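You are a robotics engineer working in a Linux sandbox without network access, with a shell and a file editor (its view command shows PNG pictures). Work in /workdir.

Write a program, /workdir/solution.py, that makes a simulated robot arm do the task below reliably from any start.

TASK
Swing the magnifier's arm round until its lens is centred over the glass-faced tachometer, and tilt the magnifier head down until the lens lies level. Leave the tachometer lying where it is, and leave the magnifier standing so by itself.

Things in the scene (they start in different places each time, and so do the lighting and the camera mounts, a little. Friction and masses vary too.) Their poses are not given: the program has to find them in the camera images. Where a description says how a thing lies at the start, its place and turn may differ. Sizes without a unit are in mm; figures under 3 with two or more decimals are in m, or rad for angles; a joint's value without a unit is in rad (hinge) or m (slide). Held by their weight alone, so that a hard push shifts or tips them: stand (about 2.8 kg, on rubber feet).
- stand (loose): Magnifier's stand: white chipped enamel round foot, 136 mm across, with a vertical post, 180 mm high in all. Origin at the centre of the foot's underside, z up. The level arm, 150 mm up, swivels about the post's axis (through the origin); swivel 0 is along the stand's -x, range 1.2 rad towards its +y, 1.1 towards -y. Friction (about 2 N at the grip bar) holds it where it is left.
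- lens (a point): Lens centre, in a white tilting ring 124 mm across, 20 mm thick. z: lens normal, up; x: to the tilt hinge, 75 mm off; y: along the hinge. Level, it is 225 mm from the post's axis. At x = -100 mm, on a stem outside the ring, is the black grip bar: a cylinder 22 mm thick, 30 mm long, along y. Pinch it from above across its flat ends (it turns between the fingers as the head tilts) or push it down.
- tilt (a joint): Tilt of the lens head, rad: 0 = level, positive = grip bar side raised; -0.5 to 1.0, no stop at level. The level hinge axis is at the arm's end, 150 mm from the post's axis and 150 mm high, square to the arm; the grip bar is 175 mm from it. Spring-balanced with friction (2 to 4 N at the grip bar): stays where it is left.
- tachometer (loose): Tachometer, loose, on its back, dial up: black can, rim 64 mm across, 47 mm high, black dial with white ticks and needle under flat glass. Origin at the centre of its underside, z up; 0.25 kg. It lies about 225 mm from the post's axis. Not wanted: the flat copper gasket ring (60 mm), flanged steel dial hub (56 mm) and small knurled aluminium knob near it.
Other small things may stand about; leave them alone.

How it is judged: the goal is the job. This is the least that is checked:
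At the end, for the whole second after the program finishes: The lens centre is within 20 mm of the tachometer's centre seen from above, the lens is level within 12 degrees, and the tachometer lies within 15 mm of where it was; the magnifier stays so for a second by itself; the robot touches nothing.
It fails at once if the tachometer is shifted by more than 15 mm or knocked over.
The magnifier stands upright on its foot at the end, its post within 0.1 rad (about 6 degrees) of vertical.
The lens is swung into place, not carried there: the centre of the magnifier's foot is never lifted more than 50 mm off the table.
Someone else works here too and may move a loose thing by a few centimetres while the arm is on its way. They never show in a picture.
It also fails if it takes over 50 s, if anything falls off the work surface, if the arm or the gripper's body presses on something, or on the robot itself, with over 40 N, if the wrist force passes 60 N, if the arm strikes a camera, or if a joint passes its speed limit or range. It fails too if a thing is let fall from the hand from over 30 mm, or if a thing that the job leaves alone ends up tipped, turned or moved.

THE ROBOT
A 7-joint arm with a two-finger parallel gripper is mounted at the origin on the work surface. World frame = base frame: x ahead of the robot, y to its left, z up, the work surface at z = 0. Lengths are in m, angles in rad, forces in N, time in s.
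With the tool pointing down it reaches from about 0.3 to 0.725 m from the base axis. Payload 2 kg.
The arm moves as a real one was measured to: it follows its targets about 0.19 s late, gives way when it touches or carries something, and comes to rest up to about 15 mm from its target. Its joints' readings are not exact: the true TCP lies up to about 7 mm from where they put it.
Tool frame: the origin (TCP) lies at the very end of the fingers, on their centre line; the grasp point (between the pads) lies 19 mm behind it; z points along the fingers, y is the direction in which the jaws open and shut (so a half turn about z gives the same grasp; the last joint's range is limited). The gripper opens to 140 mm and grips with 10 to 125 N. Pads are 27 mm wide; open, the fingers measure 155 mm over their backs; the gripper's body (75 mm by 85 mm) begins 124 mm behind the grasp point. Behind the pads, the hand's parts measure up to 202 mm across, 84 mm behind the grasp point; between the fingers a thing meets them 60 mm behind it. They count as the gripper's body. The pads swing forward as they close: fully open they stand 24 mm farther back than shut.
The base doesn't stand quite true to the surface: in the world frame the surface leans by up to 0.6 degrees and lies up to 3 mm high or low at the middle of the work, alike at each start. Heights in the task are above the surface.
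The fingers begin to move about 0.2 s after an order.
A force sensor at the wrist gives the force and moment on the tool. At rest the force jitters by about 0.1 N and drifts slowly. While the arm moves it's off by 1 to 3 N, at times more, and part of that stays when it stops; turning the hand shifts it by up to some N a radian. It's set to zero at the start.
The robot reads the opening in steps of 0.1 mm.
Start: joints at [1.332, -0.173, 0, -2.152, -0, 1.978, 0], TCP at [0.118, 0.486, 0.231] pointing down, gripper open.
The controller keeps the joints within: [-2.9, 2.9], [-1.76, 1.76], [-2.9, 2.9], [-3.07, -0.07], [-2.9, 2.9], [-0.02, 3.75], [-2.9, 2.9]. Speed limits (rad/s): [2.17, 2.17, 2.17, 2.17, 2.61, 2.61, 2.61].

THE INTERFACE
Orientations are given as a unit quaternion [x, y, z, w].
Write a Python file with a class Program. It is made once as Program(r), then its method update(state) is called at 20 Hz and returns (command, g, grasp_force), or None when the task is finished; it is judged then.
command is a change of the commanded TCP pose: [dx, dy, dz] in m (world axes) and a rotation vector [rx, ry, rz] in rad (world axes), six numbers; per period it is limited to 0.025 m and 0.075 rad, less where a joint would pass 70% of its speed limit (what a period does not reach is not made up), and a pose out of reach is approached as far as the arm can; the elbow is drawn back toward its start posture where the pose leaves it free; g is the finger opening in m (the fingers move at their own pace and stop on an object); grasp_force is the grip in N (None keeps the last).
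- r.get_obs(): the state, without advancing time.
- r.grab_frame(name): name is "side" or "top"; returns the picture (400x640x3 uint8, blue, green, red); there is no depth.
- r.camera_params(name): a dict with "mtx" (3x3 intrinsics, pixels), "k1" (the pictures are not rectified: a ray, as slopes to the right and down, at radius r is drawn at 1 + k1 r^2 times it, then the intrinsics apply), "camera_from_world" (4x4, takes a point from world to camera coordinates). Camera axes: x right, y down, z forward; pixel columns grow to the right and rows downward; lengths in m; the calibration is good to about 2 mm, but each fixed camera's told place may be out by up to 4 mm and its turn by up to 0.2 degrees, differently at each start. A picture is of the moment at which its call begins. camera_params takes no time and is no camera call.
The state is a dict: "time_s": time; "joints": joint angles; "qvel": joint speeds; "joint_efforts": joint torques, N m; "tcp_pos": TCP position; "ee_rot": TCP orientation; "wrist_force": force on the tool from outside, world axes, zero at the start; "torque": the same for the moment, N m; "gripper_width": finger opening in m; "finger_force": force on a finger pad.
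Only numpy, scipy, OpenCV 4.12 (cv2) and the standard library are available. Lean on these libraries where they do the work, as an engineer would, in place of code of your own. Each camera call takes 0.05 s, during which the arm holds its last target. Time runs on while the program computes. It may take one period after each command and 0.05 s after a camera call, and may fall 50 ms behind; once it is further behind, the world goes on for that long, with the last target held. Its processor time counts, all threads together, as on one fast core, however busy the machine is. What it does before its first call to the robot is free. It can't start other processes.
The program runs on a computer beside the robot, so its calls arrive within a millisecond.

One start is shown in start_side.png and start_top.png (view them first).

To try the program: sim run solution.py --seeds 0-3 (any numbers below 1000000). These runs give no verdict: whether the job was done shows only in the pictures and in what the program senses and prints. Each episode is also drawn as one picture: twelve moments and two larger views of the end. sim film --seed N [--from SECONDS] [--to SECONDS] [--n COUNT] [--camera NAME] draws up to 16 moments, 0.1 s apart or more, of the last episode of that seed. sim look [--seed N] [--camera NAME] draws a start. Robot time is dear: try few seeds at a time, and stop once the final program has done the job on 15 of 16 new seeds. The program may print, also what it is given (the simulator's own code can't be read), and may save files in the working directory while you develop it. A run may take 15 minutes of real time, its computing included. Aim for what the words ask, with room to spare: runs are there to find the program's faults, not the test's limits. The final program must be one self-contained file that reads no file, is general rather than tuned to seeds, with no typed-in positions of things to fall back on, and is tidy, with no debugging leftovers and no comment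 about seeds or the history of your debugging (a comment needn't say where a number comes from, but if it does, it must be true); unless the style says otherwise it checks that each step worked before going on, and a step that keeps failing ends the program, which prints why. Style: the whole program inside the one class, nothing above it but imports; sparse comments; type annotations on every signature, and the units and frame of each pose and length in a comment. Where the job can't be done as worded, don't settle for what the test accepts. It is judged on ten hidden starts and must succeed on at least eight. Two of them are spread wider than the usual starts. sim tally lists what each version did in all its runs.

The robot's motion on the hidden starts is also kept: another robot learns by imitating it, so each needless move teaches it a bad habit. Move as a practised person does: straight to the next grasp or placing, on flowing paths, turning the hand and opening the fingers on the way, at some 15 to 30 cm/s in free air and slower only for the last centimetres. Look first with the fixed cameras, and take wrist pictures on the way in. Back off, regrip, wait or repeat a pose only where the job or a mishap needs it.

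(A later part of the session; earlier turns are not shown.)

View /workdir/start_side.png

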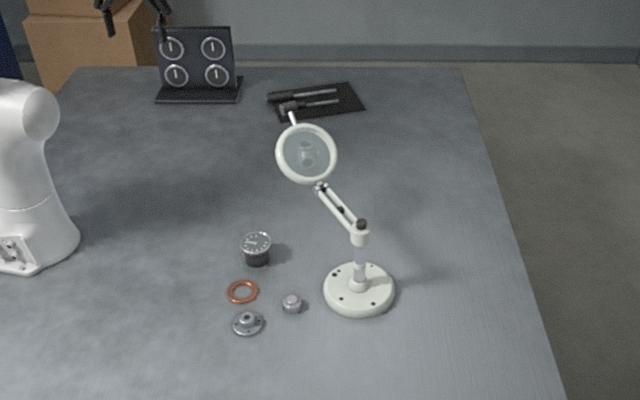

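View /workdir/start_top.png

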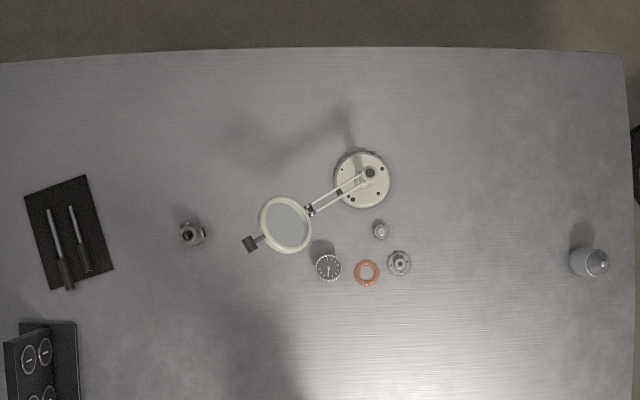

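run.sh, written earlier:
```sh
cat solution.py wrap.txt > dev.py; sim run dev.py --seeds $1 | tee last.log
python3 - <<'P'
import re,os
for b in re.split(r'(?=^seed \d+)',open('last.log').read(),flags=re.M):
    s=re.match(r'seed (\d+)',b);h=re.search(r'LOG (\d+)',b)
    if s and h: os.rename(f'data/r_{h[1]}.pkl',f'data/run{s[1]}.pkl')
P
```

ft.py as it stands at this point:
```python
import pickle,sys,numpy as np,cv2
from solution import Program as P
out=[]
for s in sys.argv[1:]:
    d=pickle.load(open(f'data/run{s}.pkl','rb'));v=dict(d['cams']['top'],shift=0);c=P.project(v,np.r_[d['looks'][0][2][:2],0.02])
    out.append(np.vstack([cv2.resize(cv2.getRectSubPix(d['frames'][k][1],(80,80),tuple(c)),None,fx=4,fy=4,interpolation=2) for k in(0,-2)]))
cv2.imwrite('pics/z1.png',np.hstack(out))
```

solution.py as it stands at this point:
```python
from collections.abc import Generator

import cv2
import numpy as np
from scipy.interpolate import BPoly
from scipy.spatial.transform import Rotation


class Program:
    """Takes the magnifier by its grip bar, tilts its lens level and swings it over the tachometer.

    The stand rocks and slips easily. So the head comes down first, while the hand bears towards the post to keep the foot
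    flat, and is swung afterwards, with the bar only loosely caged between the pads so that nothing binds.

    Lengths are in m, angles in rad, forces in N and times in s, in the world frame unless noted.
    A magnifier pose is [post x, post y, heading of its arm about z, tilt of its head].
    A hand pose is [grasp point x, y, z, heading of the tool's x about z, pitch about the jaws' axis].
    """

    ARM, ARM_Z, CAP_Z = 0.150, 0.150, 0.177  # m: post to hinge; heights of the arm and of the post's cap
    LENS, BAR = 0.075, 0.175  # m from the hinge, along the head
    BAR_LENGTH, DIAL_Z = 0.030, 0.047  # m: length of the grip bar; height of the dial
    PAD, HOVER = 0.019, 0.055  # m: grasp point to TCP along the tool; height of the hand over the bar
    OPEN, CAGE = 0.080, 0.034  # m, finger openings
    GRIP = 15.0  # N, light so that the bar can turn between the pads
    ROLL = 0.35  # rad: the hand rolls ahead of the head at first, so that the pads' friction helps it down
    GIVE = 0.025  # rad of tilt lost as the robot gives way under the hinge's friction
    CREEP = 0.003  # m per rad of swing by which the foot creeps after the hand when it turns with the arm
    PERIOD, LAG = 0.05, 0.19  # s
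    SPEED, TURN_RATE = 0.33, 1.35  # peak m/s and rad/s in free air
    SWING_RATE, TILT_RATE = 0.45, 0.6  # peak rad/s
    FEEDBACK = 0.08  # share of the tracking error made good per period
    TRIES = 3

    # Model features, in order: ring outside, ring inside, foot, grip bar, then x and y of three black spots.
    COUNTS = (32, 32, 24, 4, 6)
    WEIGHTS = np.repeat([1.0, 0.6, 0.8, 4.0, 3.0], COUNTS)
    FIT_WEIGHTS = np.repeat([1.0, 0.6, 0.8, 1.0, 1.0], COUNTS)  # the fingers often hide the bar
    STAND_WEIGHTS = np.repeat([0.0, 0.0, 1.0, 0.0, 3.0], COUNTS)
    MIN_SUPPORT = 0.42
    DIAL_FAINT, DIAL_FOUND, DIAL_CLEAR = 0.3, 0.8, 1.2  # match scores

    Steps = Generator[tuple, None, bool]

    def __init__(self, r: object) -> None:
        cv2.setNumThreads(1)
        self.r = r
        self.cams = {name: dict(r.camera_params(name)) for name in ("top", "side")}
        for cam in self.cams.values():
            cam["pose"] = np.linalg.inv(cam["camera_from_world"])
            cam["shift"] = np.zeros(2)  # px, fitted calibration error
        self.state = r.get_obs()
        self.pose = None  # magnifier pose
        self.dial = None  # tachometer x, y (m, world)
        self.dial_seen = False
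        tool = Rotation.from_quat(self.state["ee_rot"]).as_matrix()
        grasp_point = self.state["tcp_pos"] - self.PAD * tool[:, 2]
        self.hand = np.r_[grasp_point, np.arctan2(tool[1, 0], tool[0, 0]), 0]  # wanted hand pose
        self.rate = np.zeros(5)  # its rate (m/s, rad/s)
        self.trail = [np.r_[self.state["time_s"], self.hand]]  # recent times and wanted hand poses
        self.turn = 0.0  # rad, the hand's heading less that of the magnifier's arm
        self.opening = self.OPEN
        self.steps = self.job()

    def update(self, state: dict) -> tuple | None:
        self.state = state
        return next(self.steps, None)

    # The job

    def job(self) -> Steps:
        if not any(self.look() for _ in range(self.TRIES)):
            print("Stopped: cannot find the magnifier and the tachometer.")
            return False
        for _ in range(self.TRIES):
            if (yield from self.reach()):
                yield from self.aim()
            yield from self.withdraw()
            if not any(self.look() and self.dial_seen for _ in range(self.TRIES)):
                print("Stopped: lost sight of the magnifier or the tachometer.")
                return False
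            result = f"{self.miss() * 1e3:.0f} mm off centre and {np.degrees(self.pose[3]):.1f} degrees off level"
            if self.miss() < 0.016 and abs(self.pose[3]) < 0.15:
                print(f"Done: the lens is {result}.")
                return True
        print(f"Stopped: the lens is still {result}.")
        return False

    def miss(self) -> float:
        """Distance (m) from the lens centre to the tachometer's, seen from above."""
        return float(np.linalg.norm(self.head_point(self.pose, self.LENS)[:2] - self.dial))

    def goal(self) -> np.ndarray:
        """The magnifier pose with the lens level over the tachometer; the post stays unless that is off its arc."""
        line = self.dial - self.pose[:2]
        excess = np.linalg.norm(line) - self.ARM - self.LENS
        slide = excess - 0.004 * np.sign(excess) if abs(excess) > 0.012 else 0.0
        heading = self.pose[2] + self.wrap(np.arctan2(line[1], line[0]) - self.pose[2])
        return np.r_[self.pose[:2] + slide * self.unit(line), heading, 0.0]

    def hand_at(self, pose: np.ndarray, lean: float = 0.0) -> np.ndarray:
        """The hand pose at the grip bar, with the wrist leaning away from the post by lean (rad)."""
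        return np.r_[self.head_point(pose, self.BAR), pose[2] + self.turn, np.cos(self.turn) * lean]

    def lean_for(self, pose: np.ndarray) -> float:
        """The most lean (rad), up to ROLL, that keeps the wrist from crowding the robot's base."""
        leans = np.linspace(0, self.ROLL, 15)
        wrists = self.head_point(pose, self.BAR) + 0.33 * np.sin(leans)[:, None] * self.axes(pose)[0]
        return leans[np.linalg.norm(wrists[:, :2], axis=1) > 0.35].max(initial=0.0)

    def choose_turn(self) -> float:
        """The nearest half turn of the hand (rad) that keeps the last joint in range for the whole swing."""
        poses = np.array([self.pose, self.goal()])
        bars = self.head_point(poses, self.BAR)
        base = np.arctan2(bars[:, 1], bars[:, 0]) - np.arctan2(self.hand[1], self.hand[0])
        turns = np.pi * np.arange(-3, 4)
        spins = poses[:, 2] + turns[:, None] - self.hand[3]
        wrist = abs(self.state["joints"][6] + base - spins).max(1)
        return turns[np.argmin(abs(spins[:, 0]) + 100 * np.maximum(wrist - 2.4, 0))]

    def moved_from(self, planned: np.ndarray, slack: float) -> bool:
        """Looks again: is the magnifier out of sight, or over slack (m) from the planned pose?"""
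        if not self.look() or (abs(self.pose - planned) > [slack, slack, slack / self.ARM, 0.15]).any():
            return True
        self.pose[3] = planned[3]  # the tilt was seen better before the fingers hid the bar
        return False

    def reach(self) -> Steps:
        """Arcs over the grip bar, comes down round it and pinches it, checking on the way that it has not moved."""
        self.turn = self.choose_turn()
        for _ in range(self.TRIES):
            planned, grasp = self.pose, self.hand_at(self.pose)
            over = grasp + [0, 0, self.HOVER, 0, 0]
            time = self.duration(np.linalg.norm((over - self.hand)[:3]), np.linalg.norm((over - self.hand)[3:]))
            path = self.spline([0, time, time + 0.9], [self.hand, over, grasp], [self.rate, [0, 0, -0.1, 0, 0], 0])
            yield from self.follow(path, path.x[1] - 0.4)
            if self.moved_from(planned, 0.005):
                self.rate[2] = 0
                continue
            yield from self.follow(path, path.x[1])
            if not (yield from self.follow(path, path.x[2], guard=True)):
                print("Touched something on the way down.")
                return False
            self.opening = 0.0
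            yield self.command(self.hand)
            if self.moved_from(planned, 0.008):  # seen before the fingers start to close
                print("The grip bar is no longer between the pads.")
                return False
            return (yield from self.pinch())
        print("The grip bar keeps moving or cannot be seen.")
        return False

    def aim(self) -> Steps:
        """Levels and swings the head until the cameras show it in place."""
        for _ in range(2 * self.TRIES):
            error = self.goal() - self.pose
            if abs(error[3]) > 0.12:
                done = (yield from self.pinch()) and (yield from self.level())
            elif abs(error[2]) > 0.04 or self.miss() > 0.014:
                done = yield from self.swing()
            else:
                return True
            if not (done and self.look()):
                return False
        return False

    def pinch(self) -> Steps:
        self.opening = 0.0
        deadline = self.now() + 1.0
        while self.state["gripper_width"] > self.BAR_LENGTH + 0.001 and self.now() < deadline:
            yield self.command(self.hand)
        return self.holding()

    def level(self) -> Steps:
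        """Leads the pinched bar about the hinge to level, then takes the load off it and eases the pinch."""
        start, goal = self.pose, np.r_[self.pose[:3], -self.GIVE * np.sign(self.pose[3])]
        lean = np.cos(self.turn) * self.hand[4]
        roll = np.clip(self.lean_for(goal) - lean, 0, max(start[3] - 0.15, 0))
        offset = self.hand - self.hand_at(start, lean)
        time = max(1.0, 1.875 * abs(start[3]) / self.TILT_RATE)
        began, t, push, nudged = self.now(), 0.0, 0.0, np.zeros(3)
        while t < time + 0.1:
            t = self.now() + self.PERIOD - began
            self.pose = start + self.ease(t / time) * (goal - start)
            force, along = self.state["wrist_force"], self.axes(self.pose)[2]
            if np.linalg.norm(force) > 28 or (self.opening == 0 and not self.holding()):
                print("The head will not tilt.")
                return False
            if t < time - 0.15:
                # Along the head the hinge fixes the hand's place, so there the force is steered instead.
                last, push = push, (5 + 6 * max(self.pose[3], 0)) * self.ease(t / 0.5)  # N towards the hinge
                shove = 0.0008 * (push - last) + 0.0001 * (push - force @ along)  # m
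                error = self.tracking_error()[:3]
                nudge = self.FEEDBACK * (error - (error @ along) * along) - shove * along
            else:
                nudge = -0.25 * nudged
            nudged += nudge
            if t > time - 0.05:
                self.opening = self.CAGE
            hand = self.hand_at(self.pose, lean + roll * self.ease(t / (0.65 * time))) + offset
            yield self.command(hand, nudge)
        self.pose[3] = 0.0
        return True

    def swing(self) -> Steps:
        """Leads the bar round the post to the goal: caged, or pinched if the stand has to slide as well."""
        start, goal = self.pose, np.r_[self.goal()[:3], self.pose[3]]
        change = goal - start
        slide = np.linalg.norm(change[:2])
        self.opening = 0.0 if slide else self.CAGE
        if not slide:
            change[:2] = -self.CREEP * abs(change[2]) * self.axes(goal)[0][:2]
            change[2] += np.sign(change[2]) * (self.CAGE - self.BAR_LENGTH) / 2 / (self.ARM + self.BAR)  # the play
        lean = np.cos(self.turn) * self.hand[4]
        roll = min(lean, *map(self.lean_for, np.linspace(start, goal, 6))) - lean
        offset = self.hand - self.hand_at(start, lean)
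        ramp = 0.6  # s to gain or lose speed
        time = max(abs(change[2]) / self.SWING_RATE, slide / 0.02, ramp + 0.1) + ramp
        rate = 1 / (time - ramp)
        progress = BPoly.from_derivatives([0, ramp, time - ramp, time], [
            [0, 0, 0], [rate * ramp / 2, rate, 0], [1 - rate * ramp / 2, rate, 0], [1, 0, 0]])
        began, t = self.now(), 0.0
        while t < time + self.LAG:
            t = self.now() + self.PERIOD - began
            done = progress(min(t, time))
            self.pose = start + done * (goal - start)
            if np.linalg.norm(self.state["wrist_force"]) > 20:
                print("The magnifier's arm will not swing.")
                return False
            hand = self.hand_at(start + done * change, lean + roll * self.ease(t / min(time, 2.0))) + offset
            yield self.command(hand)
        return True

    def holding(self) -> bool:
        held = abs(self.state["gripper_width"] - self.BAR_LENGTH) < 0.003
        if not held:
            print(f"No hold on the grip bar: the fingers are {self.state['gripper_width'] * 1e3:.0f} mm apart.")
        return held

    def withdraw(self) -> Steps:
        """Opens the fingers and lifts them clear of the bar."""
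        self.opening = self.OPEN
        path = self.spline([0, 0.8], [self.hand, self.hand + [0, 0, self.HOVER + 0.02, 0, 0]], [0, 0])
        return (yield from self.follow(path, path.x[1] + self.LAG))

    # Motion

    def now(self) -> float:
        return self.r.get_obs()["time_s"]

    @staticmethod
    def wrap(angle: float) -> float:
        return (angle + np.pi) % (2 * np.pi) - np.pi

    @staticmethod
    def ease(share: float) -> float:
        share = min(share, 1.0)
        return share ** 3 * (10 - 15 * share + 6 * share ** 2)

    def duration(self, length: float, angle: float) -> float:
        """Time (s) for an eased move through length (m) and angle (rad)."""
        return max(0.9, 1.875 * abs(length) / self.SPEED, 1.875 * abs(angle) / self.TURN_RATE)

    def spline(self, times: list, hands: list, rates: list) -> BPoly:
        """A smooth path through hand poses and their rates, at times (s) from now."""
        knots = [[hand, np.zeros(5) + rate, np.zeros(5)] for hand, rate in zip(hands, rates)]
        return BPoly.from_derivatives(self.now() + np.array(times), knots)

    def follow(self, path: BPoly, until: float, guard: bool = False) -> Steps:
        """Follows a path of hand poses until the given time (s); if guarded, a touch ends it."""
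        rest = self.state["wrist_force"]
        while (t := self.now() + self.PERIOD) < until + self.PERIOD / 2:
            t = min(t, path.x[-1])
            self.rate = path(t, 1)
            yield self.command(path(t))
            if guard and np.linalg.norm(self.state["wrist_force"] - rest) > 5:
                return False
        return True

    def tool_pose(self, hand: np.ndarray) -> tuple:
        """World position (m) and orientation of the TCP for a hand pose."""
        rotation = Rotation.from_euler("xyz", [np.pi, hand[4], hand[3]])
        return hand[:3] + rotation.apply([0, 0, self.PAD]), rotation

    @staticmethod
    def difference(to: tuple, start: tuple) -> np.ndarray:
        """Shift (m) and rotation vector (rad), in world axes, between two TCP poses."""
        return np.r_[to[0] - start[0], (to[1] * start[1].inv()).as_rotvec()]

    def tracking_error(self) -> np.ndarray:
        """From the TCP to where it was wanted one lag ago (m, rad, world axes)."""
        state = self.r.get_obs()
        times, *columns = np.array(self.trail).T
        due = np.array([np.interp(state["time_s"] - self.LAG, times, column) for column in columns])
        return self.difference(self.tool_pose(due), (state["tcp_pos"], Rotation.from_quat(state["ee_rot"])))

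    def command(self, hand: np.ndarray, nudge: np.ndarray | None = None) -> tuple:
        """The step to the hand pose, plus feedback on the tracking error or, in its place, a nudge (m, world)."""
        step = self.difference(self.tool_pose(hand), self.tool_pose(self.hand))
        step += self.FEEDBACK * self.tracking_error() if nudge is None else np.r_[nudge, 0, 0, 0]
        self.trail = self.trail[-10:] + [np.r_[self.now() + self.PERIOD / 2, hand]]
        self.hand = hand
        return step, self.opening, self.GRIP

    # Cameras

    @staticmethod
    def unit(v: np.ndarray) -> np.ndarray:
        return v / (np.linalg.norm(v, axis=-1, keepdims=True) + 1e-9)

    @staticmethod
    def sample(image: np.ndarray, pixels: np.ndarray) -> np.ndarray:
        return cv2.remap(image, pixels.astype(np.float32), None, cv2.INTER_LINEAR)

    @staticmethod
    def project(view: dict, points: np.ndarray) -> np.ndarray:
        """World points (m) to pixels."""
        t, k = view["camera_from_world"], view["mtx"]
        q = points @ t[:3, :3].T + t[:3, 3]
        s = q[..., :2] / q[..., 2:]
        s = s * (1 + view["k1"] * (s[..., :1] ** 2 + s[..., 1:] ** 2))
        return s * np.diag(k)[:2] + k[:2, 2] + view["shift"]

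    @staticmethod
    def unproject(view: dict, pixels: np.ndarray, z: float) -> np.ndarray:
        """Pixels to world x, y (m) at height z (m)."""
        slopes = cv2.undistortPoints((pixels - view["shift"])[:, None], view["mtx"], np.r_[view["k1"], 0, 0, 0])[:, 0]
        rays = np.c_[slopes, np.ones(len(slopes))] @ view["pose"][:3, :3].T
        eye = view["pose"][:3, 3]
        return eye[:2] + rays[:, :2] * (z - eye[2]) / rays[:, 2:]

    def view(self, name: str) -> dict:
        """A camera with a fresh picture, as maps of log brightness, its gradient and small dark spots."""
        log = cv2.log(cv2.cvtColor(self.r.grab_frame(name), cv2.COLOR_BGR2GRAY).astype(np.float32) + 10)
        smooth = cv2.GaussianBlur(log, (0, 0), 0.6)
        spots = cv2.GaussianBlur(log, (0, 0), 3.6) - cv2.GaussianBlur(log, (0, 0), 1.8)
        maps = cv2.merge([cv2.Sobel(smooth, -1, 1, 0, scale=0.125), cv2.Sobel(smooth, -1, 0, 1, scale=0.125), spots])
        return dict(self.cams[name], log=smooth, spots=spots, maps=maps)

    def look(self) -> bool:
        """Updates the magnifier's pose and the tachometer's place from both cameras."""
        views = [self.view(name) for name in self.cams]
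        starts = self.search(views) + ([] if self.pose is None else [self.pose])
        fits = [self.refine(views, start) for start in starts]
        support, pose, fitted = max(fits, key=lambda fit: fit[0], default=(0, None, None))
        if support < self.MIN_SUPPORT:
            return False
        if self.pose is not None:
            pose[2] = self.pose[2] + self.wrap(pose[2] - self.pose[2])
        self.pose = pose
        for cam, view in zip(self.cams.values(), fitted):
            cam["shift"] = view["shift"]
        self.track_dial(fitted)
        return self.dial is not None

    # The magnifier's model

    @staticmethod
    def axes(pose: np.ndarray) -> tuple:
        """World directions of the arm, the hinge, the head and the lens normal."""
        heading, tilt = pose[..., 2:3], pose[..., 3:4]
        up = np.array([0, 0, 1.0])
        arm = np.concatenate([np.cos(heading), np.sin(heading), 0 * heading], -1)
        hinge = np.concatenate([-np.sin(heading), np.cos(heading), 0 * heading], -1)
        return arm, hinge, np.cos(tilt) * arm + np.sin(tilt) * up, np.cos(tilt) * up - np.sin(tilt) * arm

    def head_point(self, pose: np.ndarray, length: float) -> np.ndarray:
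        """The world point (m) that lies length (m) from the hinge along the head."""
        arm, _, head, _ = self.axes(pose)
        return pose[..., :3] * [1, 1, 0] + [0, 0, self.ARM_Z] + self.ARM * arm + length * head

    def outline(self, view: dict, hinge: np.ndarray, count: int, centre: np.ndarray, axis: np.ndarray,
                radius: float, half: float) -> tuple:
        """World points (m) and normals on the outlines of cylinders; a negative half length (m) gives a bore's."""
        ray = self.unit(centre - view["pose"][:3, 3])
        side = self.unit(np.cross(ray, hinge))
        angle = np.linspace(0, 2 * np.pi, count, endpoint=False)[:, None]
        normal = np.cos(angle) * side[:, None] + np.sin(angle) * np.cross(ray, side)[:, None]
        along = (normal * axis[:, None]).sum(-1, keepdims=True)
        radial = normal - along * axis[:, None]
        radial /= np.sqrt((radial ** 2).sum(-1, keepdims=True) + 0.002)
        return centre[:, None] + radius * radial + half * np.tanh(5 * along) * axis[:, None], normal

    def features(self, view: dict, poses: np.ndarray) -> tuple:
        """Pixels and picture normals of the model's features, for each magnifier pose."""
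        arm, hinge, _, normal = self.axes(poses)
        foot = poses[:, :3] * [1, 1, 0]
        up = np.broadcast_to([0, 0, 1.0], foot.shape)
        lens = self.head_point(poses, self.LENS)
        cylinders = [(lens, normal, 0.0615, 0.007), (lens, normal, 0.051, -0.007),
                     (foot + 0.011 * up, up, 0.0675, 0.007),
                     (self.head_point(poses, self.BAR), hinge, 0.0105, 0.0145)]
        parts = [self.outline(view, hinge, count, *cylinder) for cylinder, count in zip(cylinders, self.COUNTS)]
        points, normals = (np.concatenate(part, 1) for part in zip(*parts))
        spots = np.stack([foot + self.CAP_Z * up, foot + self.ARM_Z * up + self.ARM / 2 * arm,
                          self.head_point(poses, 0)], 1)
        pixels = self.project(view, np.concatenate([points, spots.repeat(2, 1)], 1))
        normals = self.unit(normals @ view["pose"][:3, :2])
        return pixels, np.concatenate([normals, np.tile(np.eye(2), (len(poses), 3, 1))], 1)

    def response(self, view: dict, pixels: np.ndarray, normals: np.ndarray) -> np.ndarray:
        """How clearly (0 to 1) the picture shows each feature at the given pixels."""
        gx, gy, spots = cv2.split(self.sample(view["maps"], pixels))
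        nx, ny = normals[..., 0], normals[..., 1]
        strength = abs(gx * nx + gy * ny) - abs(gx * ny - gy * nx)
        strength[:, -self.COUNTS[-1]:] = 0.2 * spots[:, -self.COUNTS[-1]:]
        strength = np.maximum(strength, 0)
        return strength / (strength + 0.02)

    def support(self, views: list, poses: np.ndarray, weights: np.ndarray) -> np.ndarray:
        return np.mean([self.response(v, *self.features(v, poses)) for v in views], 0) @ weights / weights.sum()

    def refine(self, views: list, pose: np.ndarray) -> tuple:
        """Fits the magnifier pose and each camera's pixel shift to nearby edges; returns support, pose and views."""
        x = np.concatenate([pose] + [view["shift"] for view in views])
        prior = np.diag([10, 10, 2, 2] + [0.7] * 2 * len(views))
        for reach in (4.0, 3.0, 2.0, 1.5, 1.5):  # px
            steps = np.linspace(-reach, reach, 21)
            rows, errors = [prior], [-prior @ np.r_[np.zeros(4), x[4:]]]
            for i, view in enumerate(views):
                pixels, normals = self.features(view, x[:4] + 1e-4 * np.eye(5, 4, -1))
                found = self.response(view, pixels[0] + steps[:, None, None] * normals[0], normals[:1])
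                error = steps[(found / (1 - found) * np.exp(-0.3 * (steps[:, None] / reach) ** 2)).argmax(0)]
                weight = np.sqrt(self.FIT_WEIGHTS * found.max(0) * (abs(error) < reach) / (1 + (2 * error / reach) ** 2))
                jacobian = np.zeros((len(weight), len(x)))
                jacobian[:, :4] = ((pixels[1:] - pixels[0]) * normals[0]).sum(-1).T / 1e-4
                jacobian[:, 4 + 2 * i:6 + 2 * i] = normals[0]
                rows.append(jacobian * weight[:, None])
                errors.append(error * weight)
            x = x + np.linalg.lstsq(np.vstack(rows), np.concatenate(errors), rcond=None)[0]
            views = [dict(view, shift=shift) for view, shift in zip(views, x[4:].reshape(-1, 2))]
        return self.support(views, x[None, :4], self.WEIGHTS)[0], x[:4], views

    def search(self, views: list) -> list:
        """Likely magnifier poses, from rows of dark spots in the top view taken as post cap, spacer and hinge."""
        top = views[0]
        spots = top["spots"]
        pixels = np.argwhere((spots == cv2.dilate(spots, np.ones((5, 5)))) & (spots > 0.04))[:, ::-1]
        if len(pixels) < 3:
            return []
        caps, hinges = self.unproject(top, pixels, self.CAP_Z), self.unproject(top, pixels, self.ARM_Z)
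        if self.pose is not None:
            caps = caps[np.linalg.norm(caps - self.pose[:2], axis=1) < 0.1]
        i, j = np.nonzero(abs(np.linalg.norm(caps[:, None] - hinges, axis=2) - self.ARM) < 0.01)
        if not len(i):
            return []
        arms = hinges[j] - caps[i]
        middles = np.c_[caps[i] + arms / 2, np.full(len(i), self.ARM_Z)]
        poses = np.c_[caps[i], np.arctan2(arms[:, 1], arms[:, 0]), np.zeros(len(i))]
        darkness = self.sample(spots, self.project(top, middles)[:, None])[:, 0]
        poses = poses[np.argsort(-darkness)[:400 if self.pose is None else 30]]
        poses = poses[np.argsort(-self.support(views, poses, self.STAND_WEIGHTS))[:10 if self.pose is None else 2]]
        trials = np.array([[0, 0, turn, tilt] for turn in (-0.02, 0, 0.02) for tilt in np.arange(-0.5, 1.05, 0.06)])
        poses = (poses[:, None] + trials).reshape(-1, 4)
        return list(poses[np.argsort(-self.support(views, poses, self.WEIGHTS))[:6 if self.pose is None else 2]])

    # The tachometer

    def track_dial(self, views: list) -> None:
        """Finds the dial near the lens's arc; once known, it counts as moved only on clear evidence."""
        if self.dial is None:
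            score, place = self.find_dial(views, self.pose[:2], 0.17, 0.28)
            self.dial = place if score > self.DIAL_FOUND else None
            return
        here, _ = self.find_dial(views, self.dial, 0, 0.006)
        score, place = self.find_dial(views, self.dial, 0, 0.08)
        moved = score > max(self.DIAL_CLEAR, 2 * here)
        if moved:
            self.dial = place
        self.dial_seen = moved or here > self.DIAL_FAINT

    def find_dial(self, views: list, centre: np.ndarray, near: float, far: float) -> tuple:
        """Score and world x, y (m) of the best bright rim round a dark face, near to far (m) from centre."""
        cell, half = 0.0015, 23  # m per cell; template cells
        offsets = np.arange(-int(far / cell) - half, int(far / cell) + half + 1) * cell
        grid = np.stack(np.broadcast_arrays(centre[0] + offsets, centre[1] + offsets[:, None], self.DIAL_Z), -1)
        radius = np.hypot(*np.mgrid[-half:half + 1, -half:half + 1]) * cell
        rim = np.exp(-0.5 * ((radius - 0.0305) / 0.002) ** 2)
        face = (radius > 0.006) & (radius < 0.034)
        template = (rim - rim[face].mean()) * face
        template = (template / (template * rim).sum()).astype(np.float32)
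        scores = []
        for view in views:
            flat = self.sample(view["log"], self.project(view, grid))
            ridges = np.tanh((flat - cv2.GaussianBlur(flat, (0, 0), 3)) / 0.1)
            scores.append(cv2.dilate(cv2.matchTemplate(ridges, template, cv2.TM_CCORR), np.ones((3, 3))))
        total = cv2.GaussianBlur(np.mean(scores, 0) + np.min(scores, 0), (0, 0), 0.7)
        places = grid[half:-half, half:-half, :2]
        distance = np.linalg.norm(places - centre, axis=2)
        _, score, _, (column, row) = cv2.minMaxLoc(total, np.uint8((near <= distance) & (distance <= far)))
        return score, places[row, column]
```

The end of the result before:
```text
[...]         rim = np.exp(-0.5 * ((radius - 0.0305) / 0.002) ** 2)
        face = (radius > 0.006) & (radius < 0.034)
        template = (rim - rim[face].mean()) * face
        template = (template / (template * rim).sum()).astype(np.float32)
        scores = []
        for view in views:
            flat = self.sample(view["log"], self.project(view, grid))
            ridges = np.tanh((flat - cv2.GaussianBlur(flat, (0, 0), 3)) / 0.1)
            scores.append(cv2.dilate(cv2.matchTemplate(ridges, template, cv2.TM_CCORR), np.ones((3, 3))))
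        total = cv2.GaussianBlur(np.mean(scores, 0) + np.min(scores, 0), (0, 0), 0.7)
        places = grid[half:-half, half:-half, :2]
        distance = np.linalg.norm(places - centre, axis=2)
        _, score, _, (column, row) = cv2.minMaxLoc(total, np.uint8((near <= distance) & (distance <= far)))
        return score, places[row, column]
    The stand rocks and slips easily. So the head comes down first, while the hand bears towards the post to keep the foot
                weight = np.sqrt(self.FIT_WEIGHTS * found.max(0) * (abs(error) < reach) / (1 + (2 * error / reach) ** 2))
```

```bash
cd /workdir; python3 - <<'E'
s=open('solution.py').read()
def rep(a,b):
    global s
    assert a in s,a
    s=s.replace(a,b)
rep("""post to keep the foot
    flat, and is swung afterwards, with the bar only loosely caged between the pads so that nothing binds.""","""post to keep
    the foot flat, and is swung afterwards, with the bar only loosely caged between the pads so that nothing binds.""")
rep("""                weight = np.sqrt(self.FIT_WEIGHTS * found.max(0) * (abs(error) < reach) / (1 + (2 * error / reach) ** 2))
""","""                trust = found.max(0) * (abs(error) < reach) / (1 + (2 * error / reach) ** 2)
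                weight = np.sqrt(self.FIT_WEIGHTS * trust)
""")
rep("        cylinders = [(lens","        # World centre (m), axis, radius (m) and half length (m), less the rounding of the edges.\n        cylinders = [(lens")
rep("        wrists = self.head_point","        # World places (m) of the wrist, 0.33 m behind the grasp point.\n        wrists = self.head_point")
rep("""    def support(self, views: list, poses: np.ndarray, weights: np.ndarray) -> np.ndarray:
""","""    def support(self, views: list, poses: np.ndarray, weights: np.ndarray) -> np.ndarray:
        \"\"\"How well (0 to 1) the pictures agree with each magnifier pose.\"\"\"
""")
rep("""        change = goal - start
        slide = np.linalg.norm(change[:2])
""","""        change = goal - start
        slide = np.linalg.norm(change[:2])  # m
""")
rep("excess = np.linalg.norm(line) - self.ARM - self.LENS\n","excess = np.linalg.norm(line) - self.ARM - self.LENS  # m beyond the arc\n")
open('solution.py','w').write(s)
import pickle,numpy as np
for k in [3,5,6,100,101,102,103,104,105,106,107]:
    d=pickle.load(open(f'data/run{k}.pkl','rb'));L=d['log'];t0=[l[0]['time_s'] for l in L if l[2] is not None and l[2][1]==0][0]
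    F=np.array([l[0]['wrist_force'] for l in L if t0-1<l[0]['time_s']<t0]);print(k,np.linalg.norm(F[:,None]-F[:3],axis=2).max().round(1),end='; ')
E
cat > exp.txt <<'E'

_P2=Program
class Program(_P2):
    n=0
    def look(s):
        s.n+=1
        if s.n==2: return True
        ok=super().look()
        if s.n==1: s.pose=s.pose+np.r_[(s.axes(s.pose)[1]*OFF[0]+s.axes(s.pose)[0]*OFF[1])[:2],0,0]
        return ok
E
(cat exp.txt; echo 'OFF=(.034,0)')>e1.txt; (cat exp.txt; echo 'OFF=(.015,-.03)')>e2.txt
F='grep -v -e LOG -e drawn'; bash run.sh 102 e1.txt | $F; bash run.sh 104 e2.txt | $F
```

```text
3 2.1; 5 3.0; 6 2.5; 100 2.4; 101 3.4; 102 2.6; 103 2.3; 104 2.3; 105 2.3; 106 1.7; 107 3.1; seed 102: ran (13.32 s, 0.17 s of it while the program computed)
  peaks (forces smoothed over 0.04 s; joint_speed as a share of its limit): {'wrist_N': 6.79, 'joint_speed': 0.46}
  printed:
    0.00-0.28 True pose [ 0.659 -0.1    2.458  0.637] dial [ 0.464 -0.03 ] R 0.207 sup [0.68, 0.68, 0.68, 0.69, 0.69, 0.68] ds [1.57]
    2.77-2.77 True pose [ 0.659 -0.1    2.458  0.637] dial [ 0.464 -0.03 ] R 0.207 sup [] ds []
    Touched something on the way down.
    4.67-4.78 True pose [ 0.681 -0.075  2.456  0.54 ] dial [ 0.464 -0.03 ] R 0.221 sup [0.65, 0.64, 0.21] ds [1.36, 1.37]
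    5.28-5.38 True pose [ 0.681 -0.075  2.455  0.537] dial [ 0.464 -0.03 ] R 0.221 sup [0.61, 0.65, 0.64] ds [1.37, 1.38]
    6.62-6.72 True pose [ 0.681 -0.075  2.455  0.544] dial [ 0.464 -0.03 ] R 0.221 sup [0.58, 0.6, 0.61] ds [1.39, 1.4]
    8.82-8.93 True pose [ 0.68  -0.073  2.466  0.047] dial [ 0.464 -0.03 ] R 0.220 sup [0.69, 0.69, 0.69] ds [1.54, 1.54]
    10.82-10.93 True pose [ 0.678 -0.077  2.927  0.036] dial [ 0.464 -0.03 ] R 0.218 sup [0.63, 0.63, 0.63] ds [1.08, 1.07]
    11.93-12.03 True pose [ 0.677 -0.077  2.925  0.031] dial [ 0.464 -0.03 ] R 0.218 sup [0.67, 0.66, 0.67] ds [1.09, 1.09]
    Done: the lens is 6 mm off centre and 1.8 degrees off level.
1 run
seed 104: ran (18.39 s, 0.14 s of it while the program computed)
  peaks (forces smoothed over 0.04 s; joint_speed as a share of its limit): {'wrist_N': 6.48, 'joint_speed': 0.34}
  printed:
    0.00-0.24 True pose [ 0.728 -0.099  2.025  0.717] dial [ 0.51  -0.107] R 0.219 sup [0.75, 0.76, 0.76, 0.75, 0.74, 0.74] ds [2.28]
    3.24-3.24 True pose [ 0.728 -0.099  2.025  0.717] dial [ 0.51  -0.107] R 0.219 sup [] ds []
    4.59-4.69 True pose [ 0.728 -0.064  2.026  0.736] dial [ 0.51  -0.107] R 0.223 sup [0.63, 0.64, 0.24] ds [2.18, 2.18]
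    The grip bar is no longer between the pads.
    5.69-5.79 True pose [ 0.728 -0.064  2.046  0.776] dial [ 0.51  -0.107] R 0.223 sup [0.64, 0.65, 0.64] ds [2.24, 2.24]
    6.29-6.39 True pose [ 0.728 -0.064  2.042  0.744] dial [ 0.51  -0.107] R 0.223 sup [0.66, 0.65, 0.66] ds [2.21, 2.21]
    7.64-7.74 True pose [ 0.728 -0.065  2.041  0.741] dial [ 0.51  -0.107] R 0.223 sup [0.67, 0.67, 0.67] ds [2.2, 2.2]
    10.59-10.69 True pose [ 0.729 -0.065  2.078 -0.084] dial [ 0.51  -0.107] R 0.223 sup [0.77, 0.76, 0.73] ds [2.21, 2.21]
    14.29-14.39 True pose [ 0.722 -0.063  3.3   -0.086] dial [ 0.51  -0.107] R 0.217 sup [0.62, 0.64, 0.62] ds [1.64, 1.64]
    15.89-15.99 True pose [ 0.723 -0.062  3.366 -0.072] dial [ 0.51  -0.107] R 0.218 sup [0.64, 0.62, 0.63] ds [1.41, 1.4]
    16.99-17.09 True pose [ 0.723 -0.063  3.362 -0.082] dial [ 0.51  -0.107] R 0.218 sup [0.66, 0.66, 0.67] ds [1.31, 1.29]
    Done: the lens is 8 mm off centre and -4.7 degrees off level.
1 run
```

```bash
cd /workdir; sim run solution.py --seeds 2000-2007 | tee f1.log
```

```text
seed 2000: ran (13.88 s, 0.18 s of it while the program computed)
  peaks (forces smoothed over 0.04 s; joint_speed as a share of its limit): {'wrist_N': 8.3, 'joint_speed': 0.44}
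  printed:
    Done: the lens is 4 mm off centre and 0.1 degrees off level.
seed 2001: ran (13.91 s, 0.16 s of it while the program computed)
  peaks (forces smoothed over 0.04 s; joint_speed as a share of its limit): {'wrist_N': 6.48, 'joint_speed': 0.39}
  printed:
    Done: the lens is 4 mm off centre and -0.0 degrees off level.
seed 2002: ran (13.89 s, 0.14 s of it while the program computed)
  peaks (forces smoothed over 0.04 s; joint_speed as a share of its limit): {'wrist_N': 7.2, 'joint_speed': 0.41}
  printed:
    Done: the lens is 4 mm off centre and 0.8 degrees off level.
seed 2003: ran (14.13 s, 0.18 s of it while the program computed)
  peaks (forces smoothed over 0.04 s; joint_speed as a share of its limit): {'wrist_N': 5.99, 'joint_speed': 0.38}
  printed:
    Done: the lens is 8 mm off centre and -1.0 degrees off level.
seed 2004: ran (13.24 s, 0.14 s of it while the program computed)
  peaks (forces smoothed over 0.04 s; joint_speed as a share of its limit): {'wrist_N': 8.5, 'joint_speed': 0.46}
  printed:
    Done: the lens is 6 mm off centre and 1.0 degrees off level.
seed 2005: ran (11.73 s, 0.08 s of it while the program computed)
  peaks (forces smoothed over 0.04 s; joint_speed as a share of its limit): {'wrist_N': 8.08, 'joint_speed': 0.41}
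  printed:
    Done: the lens is 4 mm off centre and 2.0 degrees off level.
seed 2006: ran (13.72 s, 0.12 s of it while the program computed)
  peaks (forces smoothed over 0.04 s; joint_speed as a share of its limit): {'wrist_N': 9.11, 'joint_speed': 0.47}
  printed:
    Done: the lens is 8 mm off centre and 0.2 degrees off level.
seed 2007: ran (14.23 s, 0.18 s of it while the program computed)
  peaks (forces smoothed over 0.04 s; joint_speed as a share of its limit): {'wrist_N': 6.94, 'joint_speed': 0.41}
  printed:
    Done: the lens is 5 mm off centre and -2.1 degrees off level.
seed 2000 drawn, picture: /workdir/pics/film_70_2000.png
seed 2001 drawn, picture: /workdir/pics/film_70_2001.png
seed 2002 drawn, picture: /workdir/pics/film_70_2002.png
seed 2003 drawn, picture: /workdir/pics/film_70_2003.png
seed 2004 drawn, picture: /workdir/pics/film_70_2004.png
seed 2005 drawn, picture: /workdir/pics/film_70_2005.png
seed 2006 drawn, picture: /workdir/pics/film_70_2006.png
seed 2007 drawn, picture: /workdir/pics/film_70_2007.png
8 run
```

```bash
cd /workdir; sim run solution.py --seeds 2008-2015 | grep -v drawn | tee f2.log; python3 - <<'E'
import cv2,glob,numpy as np
T=[]
for s in range(2000,2016):
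    im=cv2.imread(sorted(glob.glob(f'pics/film_*_{s}.png'))[-1]);a=im[790:1050,170:450];b=im[850:1110,780:1110]
    t=np.hstack([a,b]);cv2.putText(t,str(s),(5,20),0,.6,(0,255,255),2);T.append(t)
T+= [T[0]*0]*2
cv2.imwrite('pics/z1.png',np.vstack([np.hstack(T[i:i+3]) for i in range(0,18,3)]))
E
```

View /workdir/pics/z1.png

View /workdir/pics/film_70_2006.png

```text
seed 2008: ran (12.34 s, 0.14 s of it while the program computed)
  peaks (forces smoothed over 0.04 s; joint_speed as a share of its limit): {'wrist_N': 6.86, 'joint_speed': 0.42}
  printed:
    Done: the lens is 6 mm off centre and 1.3 degrees off level.
seed 2009: ran (12.55 s, 0.15 s of it while the program computed)
  peaks (forces smoothed over 0.04 s; joint_speed as a share of its limit): {'wrist_N': 7.33, 'joint_speed': 0.42}
  printed:
    Done: the lens is 6 mm off centre and -1.5 degrees off level.
seed 2010: ran (13.17 s, 0.12 s of it while the program computed)
  peaks (forces smoothed over 0.04 s; joint_speed as a share of its limit): {'wrist_N': 7.14, 'joint_speed': 0.38}
  printed:
    Done: the lens is 6 mm off centre and 0.7 degrees off level.
seed 2011: ran (13.23 s, 0.13 s of it while the program computed)
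  peaks (forces smoothed over 0.04 s; joint_speed as a share of its limit): {'wrist_N': 6.57, 'joint_speed': 0.38}
  printed:
    Done: the lens is 10 mm off centre and -2.0 degrees off level.
seed 2012: ran (12.74 s, 0.14 s of it while the program computed)
  peaks (forces smoothed over 0.04 s; joint_speed as a share of its limit): {'wrist_N': 6.39, 'joint_speed': 0.43}
  printed:
    Done: the lens is 4 mm off centre and 0.1 degrees off level.
seed 2013: ran (11.82 s, 0.17 s of it while the program computed)
  peaks (forces smoothed over 0.04 s; joint_speed as a share of its limit): {'wrist_N': 8.76, 'joint_speed': 0.41}
  printed:
    Done: the lens is 3 mm off centre and 1.0 degrees off level.
seed 2014: ran (11.97 s, 0.07 s of it while the program computed)
  peaks (forces smoothed over 0.04 s; joint_speed as a share of its limit): {'wrist_N': 5.62, 'joint_speed': 0.43}
  printed:
    Done: the lens is 7 mm off centre and 3.1 degrees off level.
seed 2015: ran (12.48 s, 0.18 s of it while the program computed)
  peaks (forces smoothed over 0.04 s; joint_speed as a share of its limit): {'wrist_N': 5.94, 'joint_speed': 0.43}
  printed:
    Done: the lens is 4 mm off centre and -0.0 degrees off level.
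8 run
```

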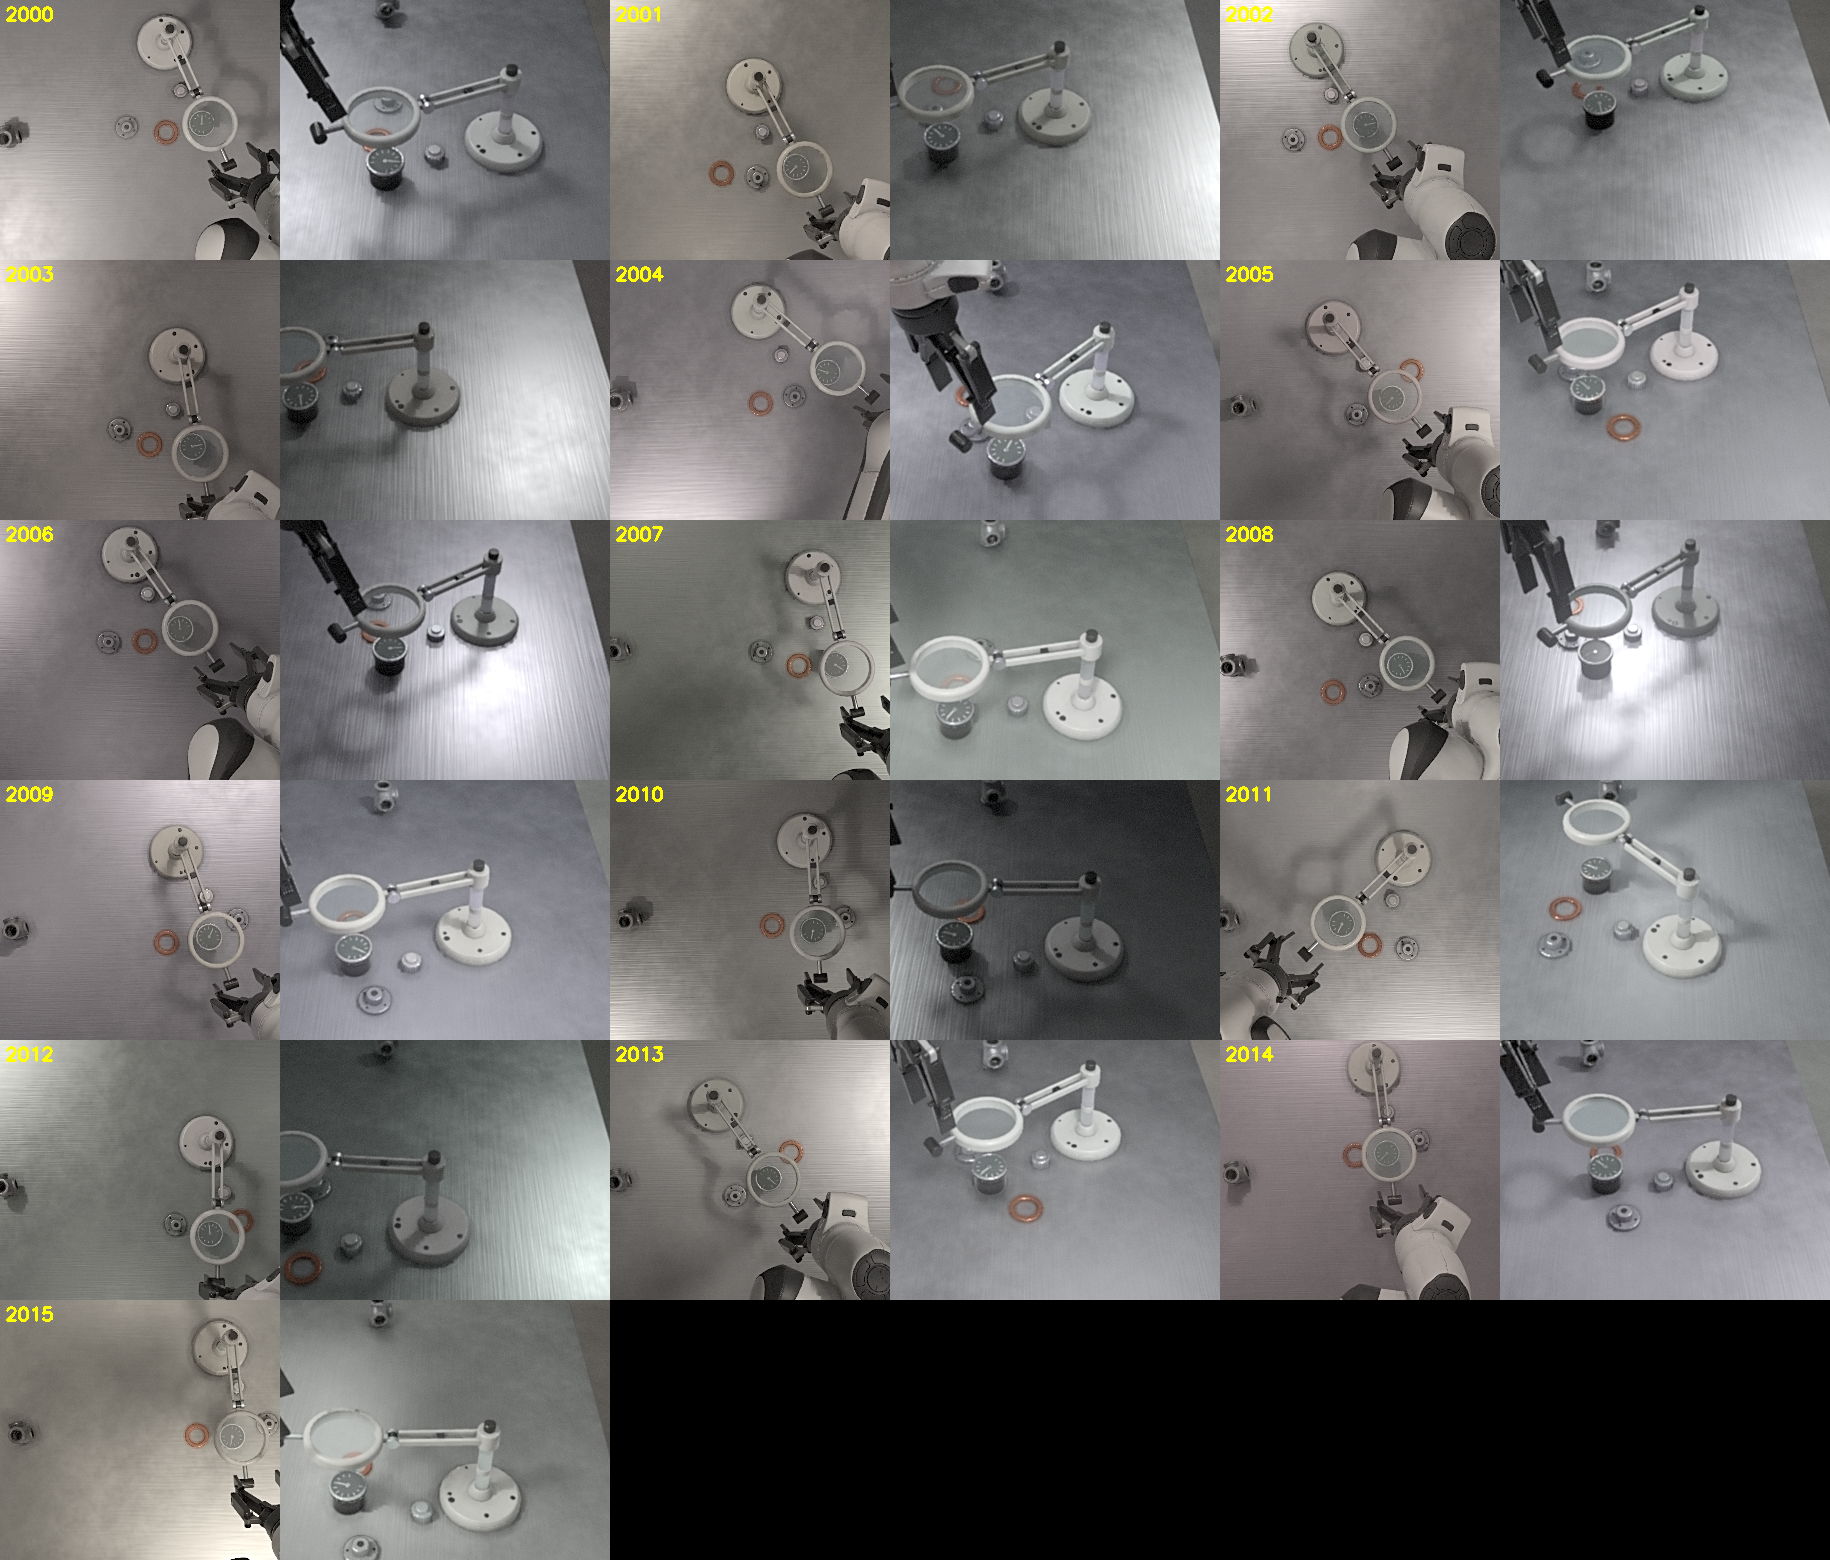

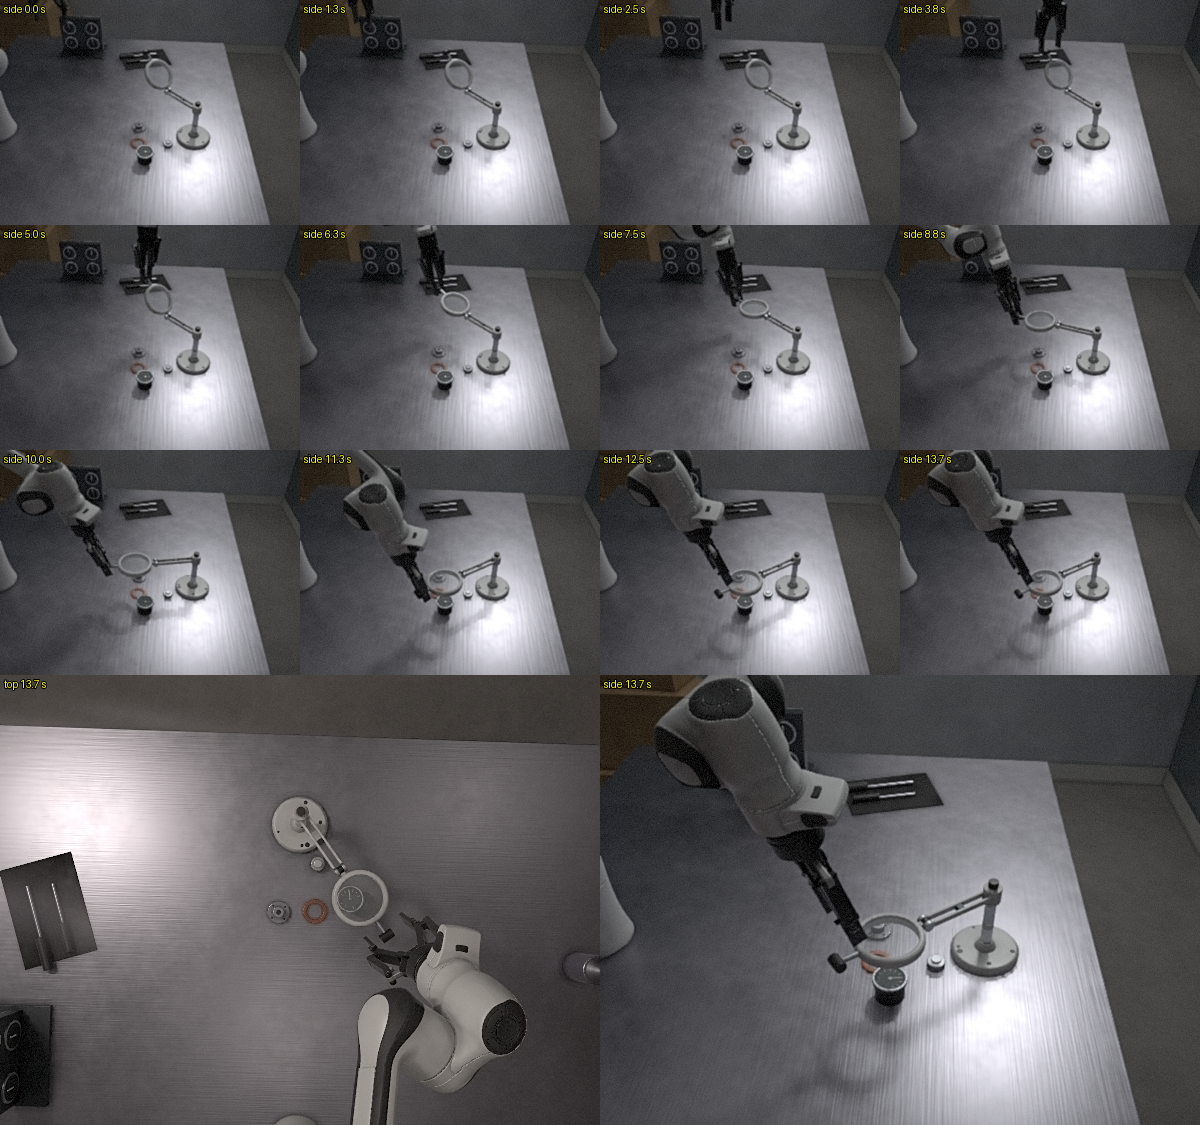

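```bash
cd /workdir; mkdir -p dev; for f in *.py *.txt *.sh *.log data; do [ "$f" = solution.py ] || mv "$f" dev/; done; rm -rf __pycache__; ls; sim tally | tail -25
```

```text
dev
pics
solution.py
start_side.png
start_top.png
versions 1-5: 33 runs
version 6, dev.py: 3 runs, on seeds 0-2; peak wrist force 9 N, highest fall 0 mm, largest shift of a thing to be left alone 0 mm
version 7, dev.py: 2 runs, on seeds 1-2; peak wrist force 9 N, highest fall 0 mm, largest shift of a thing to be left alone 0 mm
version 8, dev.py: 6 runs, on seeds 3-8; peak wrist force 7 N, highest fall 0 mm, largest shift of a thing to be left alone 0 mm
version 9, dev.py: 3 runs, on seeds 4,7-8; peak wrist force 7 N, highest fall 0 mm, largest shift of a thing to be left alone 0 mm
version 10, dev.py: 2 runs, on seeds 4,7; peak wrist force 7 N, highest fall 0 mm, largest shift of a thing to be left alone 0 mm
version 11, dev.py: 1 runs, on seeds 3; peak wrist force 6 N, highest fall 0 mm, largest shift of a thing to be left alone 0 mm
version 12, dev.py: 1 runs, on seeds 6; peak wrist force 8 N, highest fall 0 mm, largest shift of a thing to be left alone 0 mm
version 13, dev.py: 1 runs, on seeds 5; peak wrist force 13 N, highest fall 0 mm, largest shift of a thing to be left alone 0 mm
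version 14, dev.py: 8 runs, on seeds 100-107; peak wrist force 8 N, highest fall 0 mm, largest shift of a thing to be left alone 0 mm
version 15, dev.py: 1 runs, on seeds 102; peak wrist force 7 N, highest fall 0 mm, largest shift of a thing to be left alone 0 mm
version 16, dev.py: 1 runs, on seeds 104; peak wrist force 6 N, highest fall 0 mm, largest shift of a thing to be left alone 0 mm
version 17, solution.py as it stands: 16 runs, on seeds 2000-2015; peak wrist force 9 N, highest fall 0 mm, largest shift of a thing to be left alone 0 mm
```

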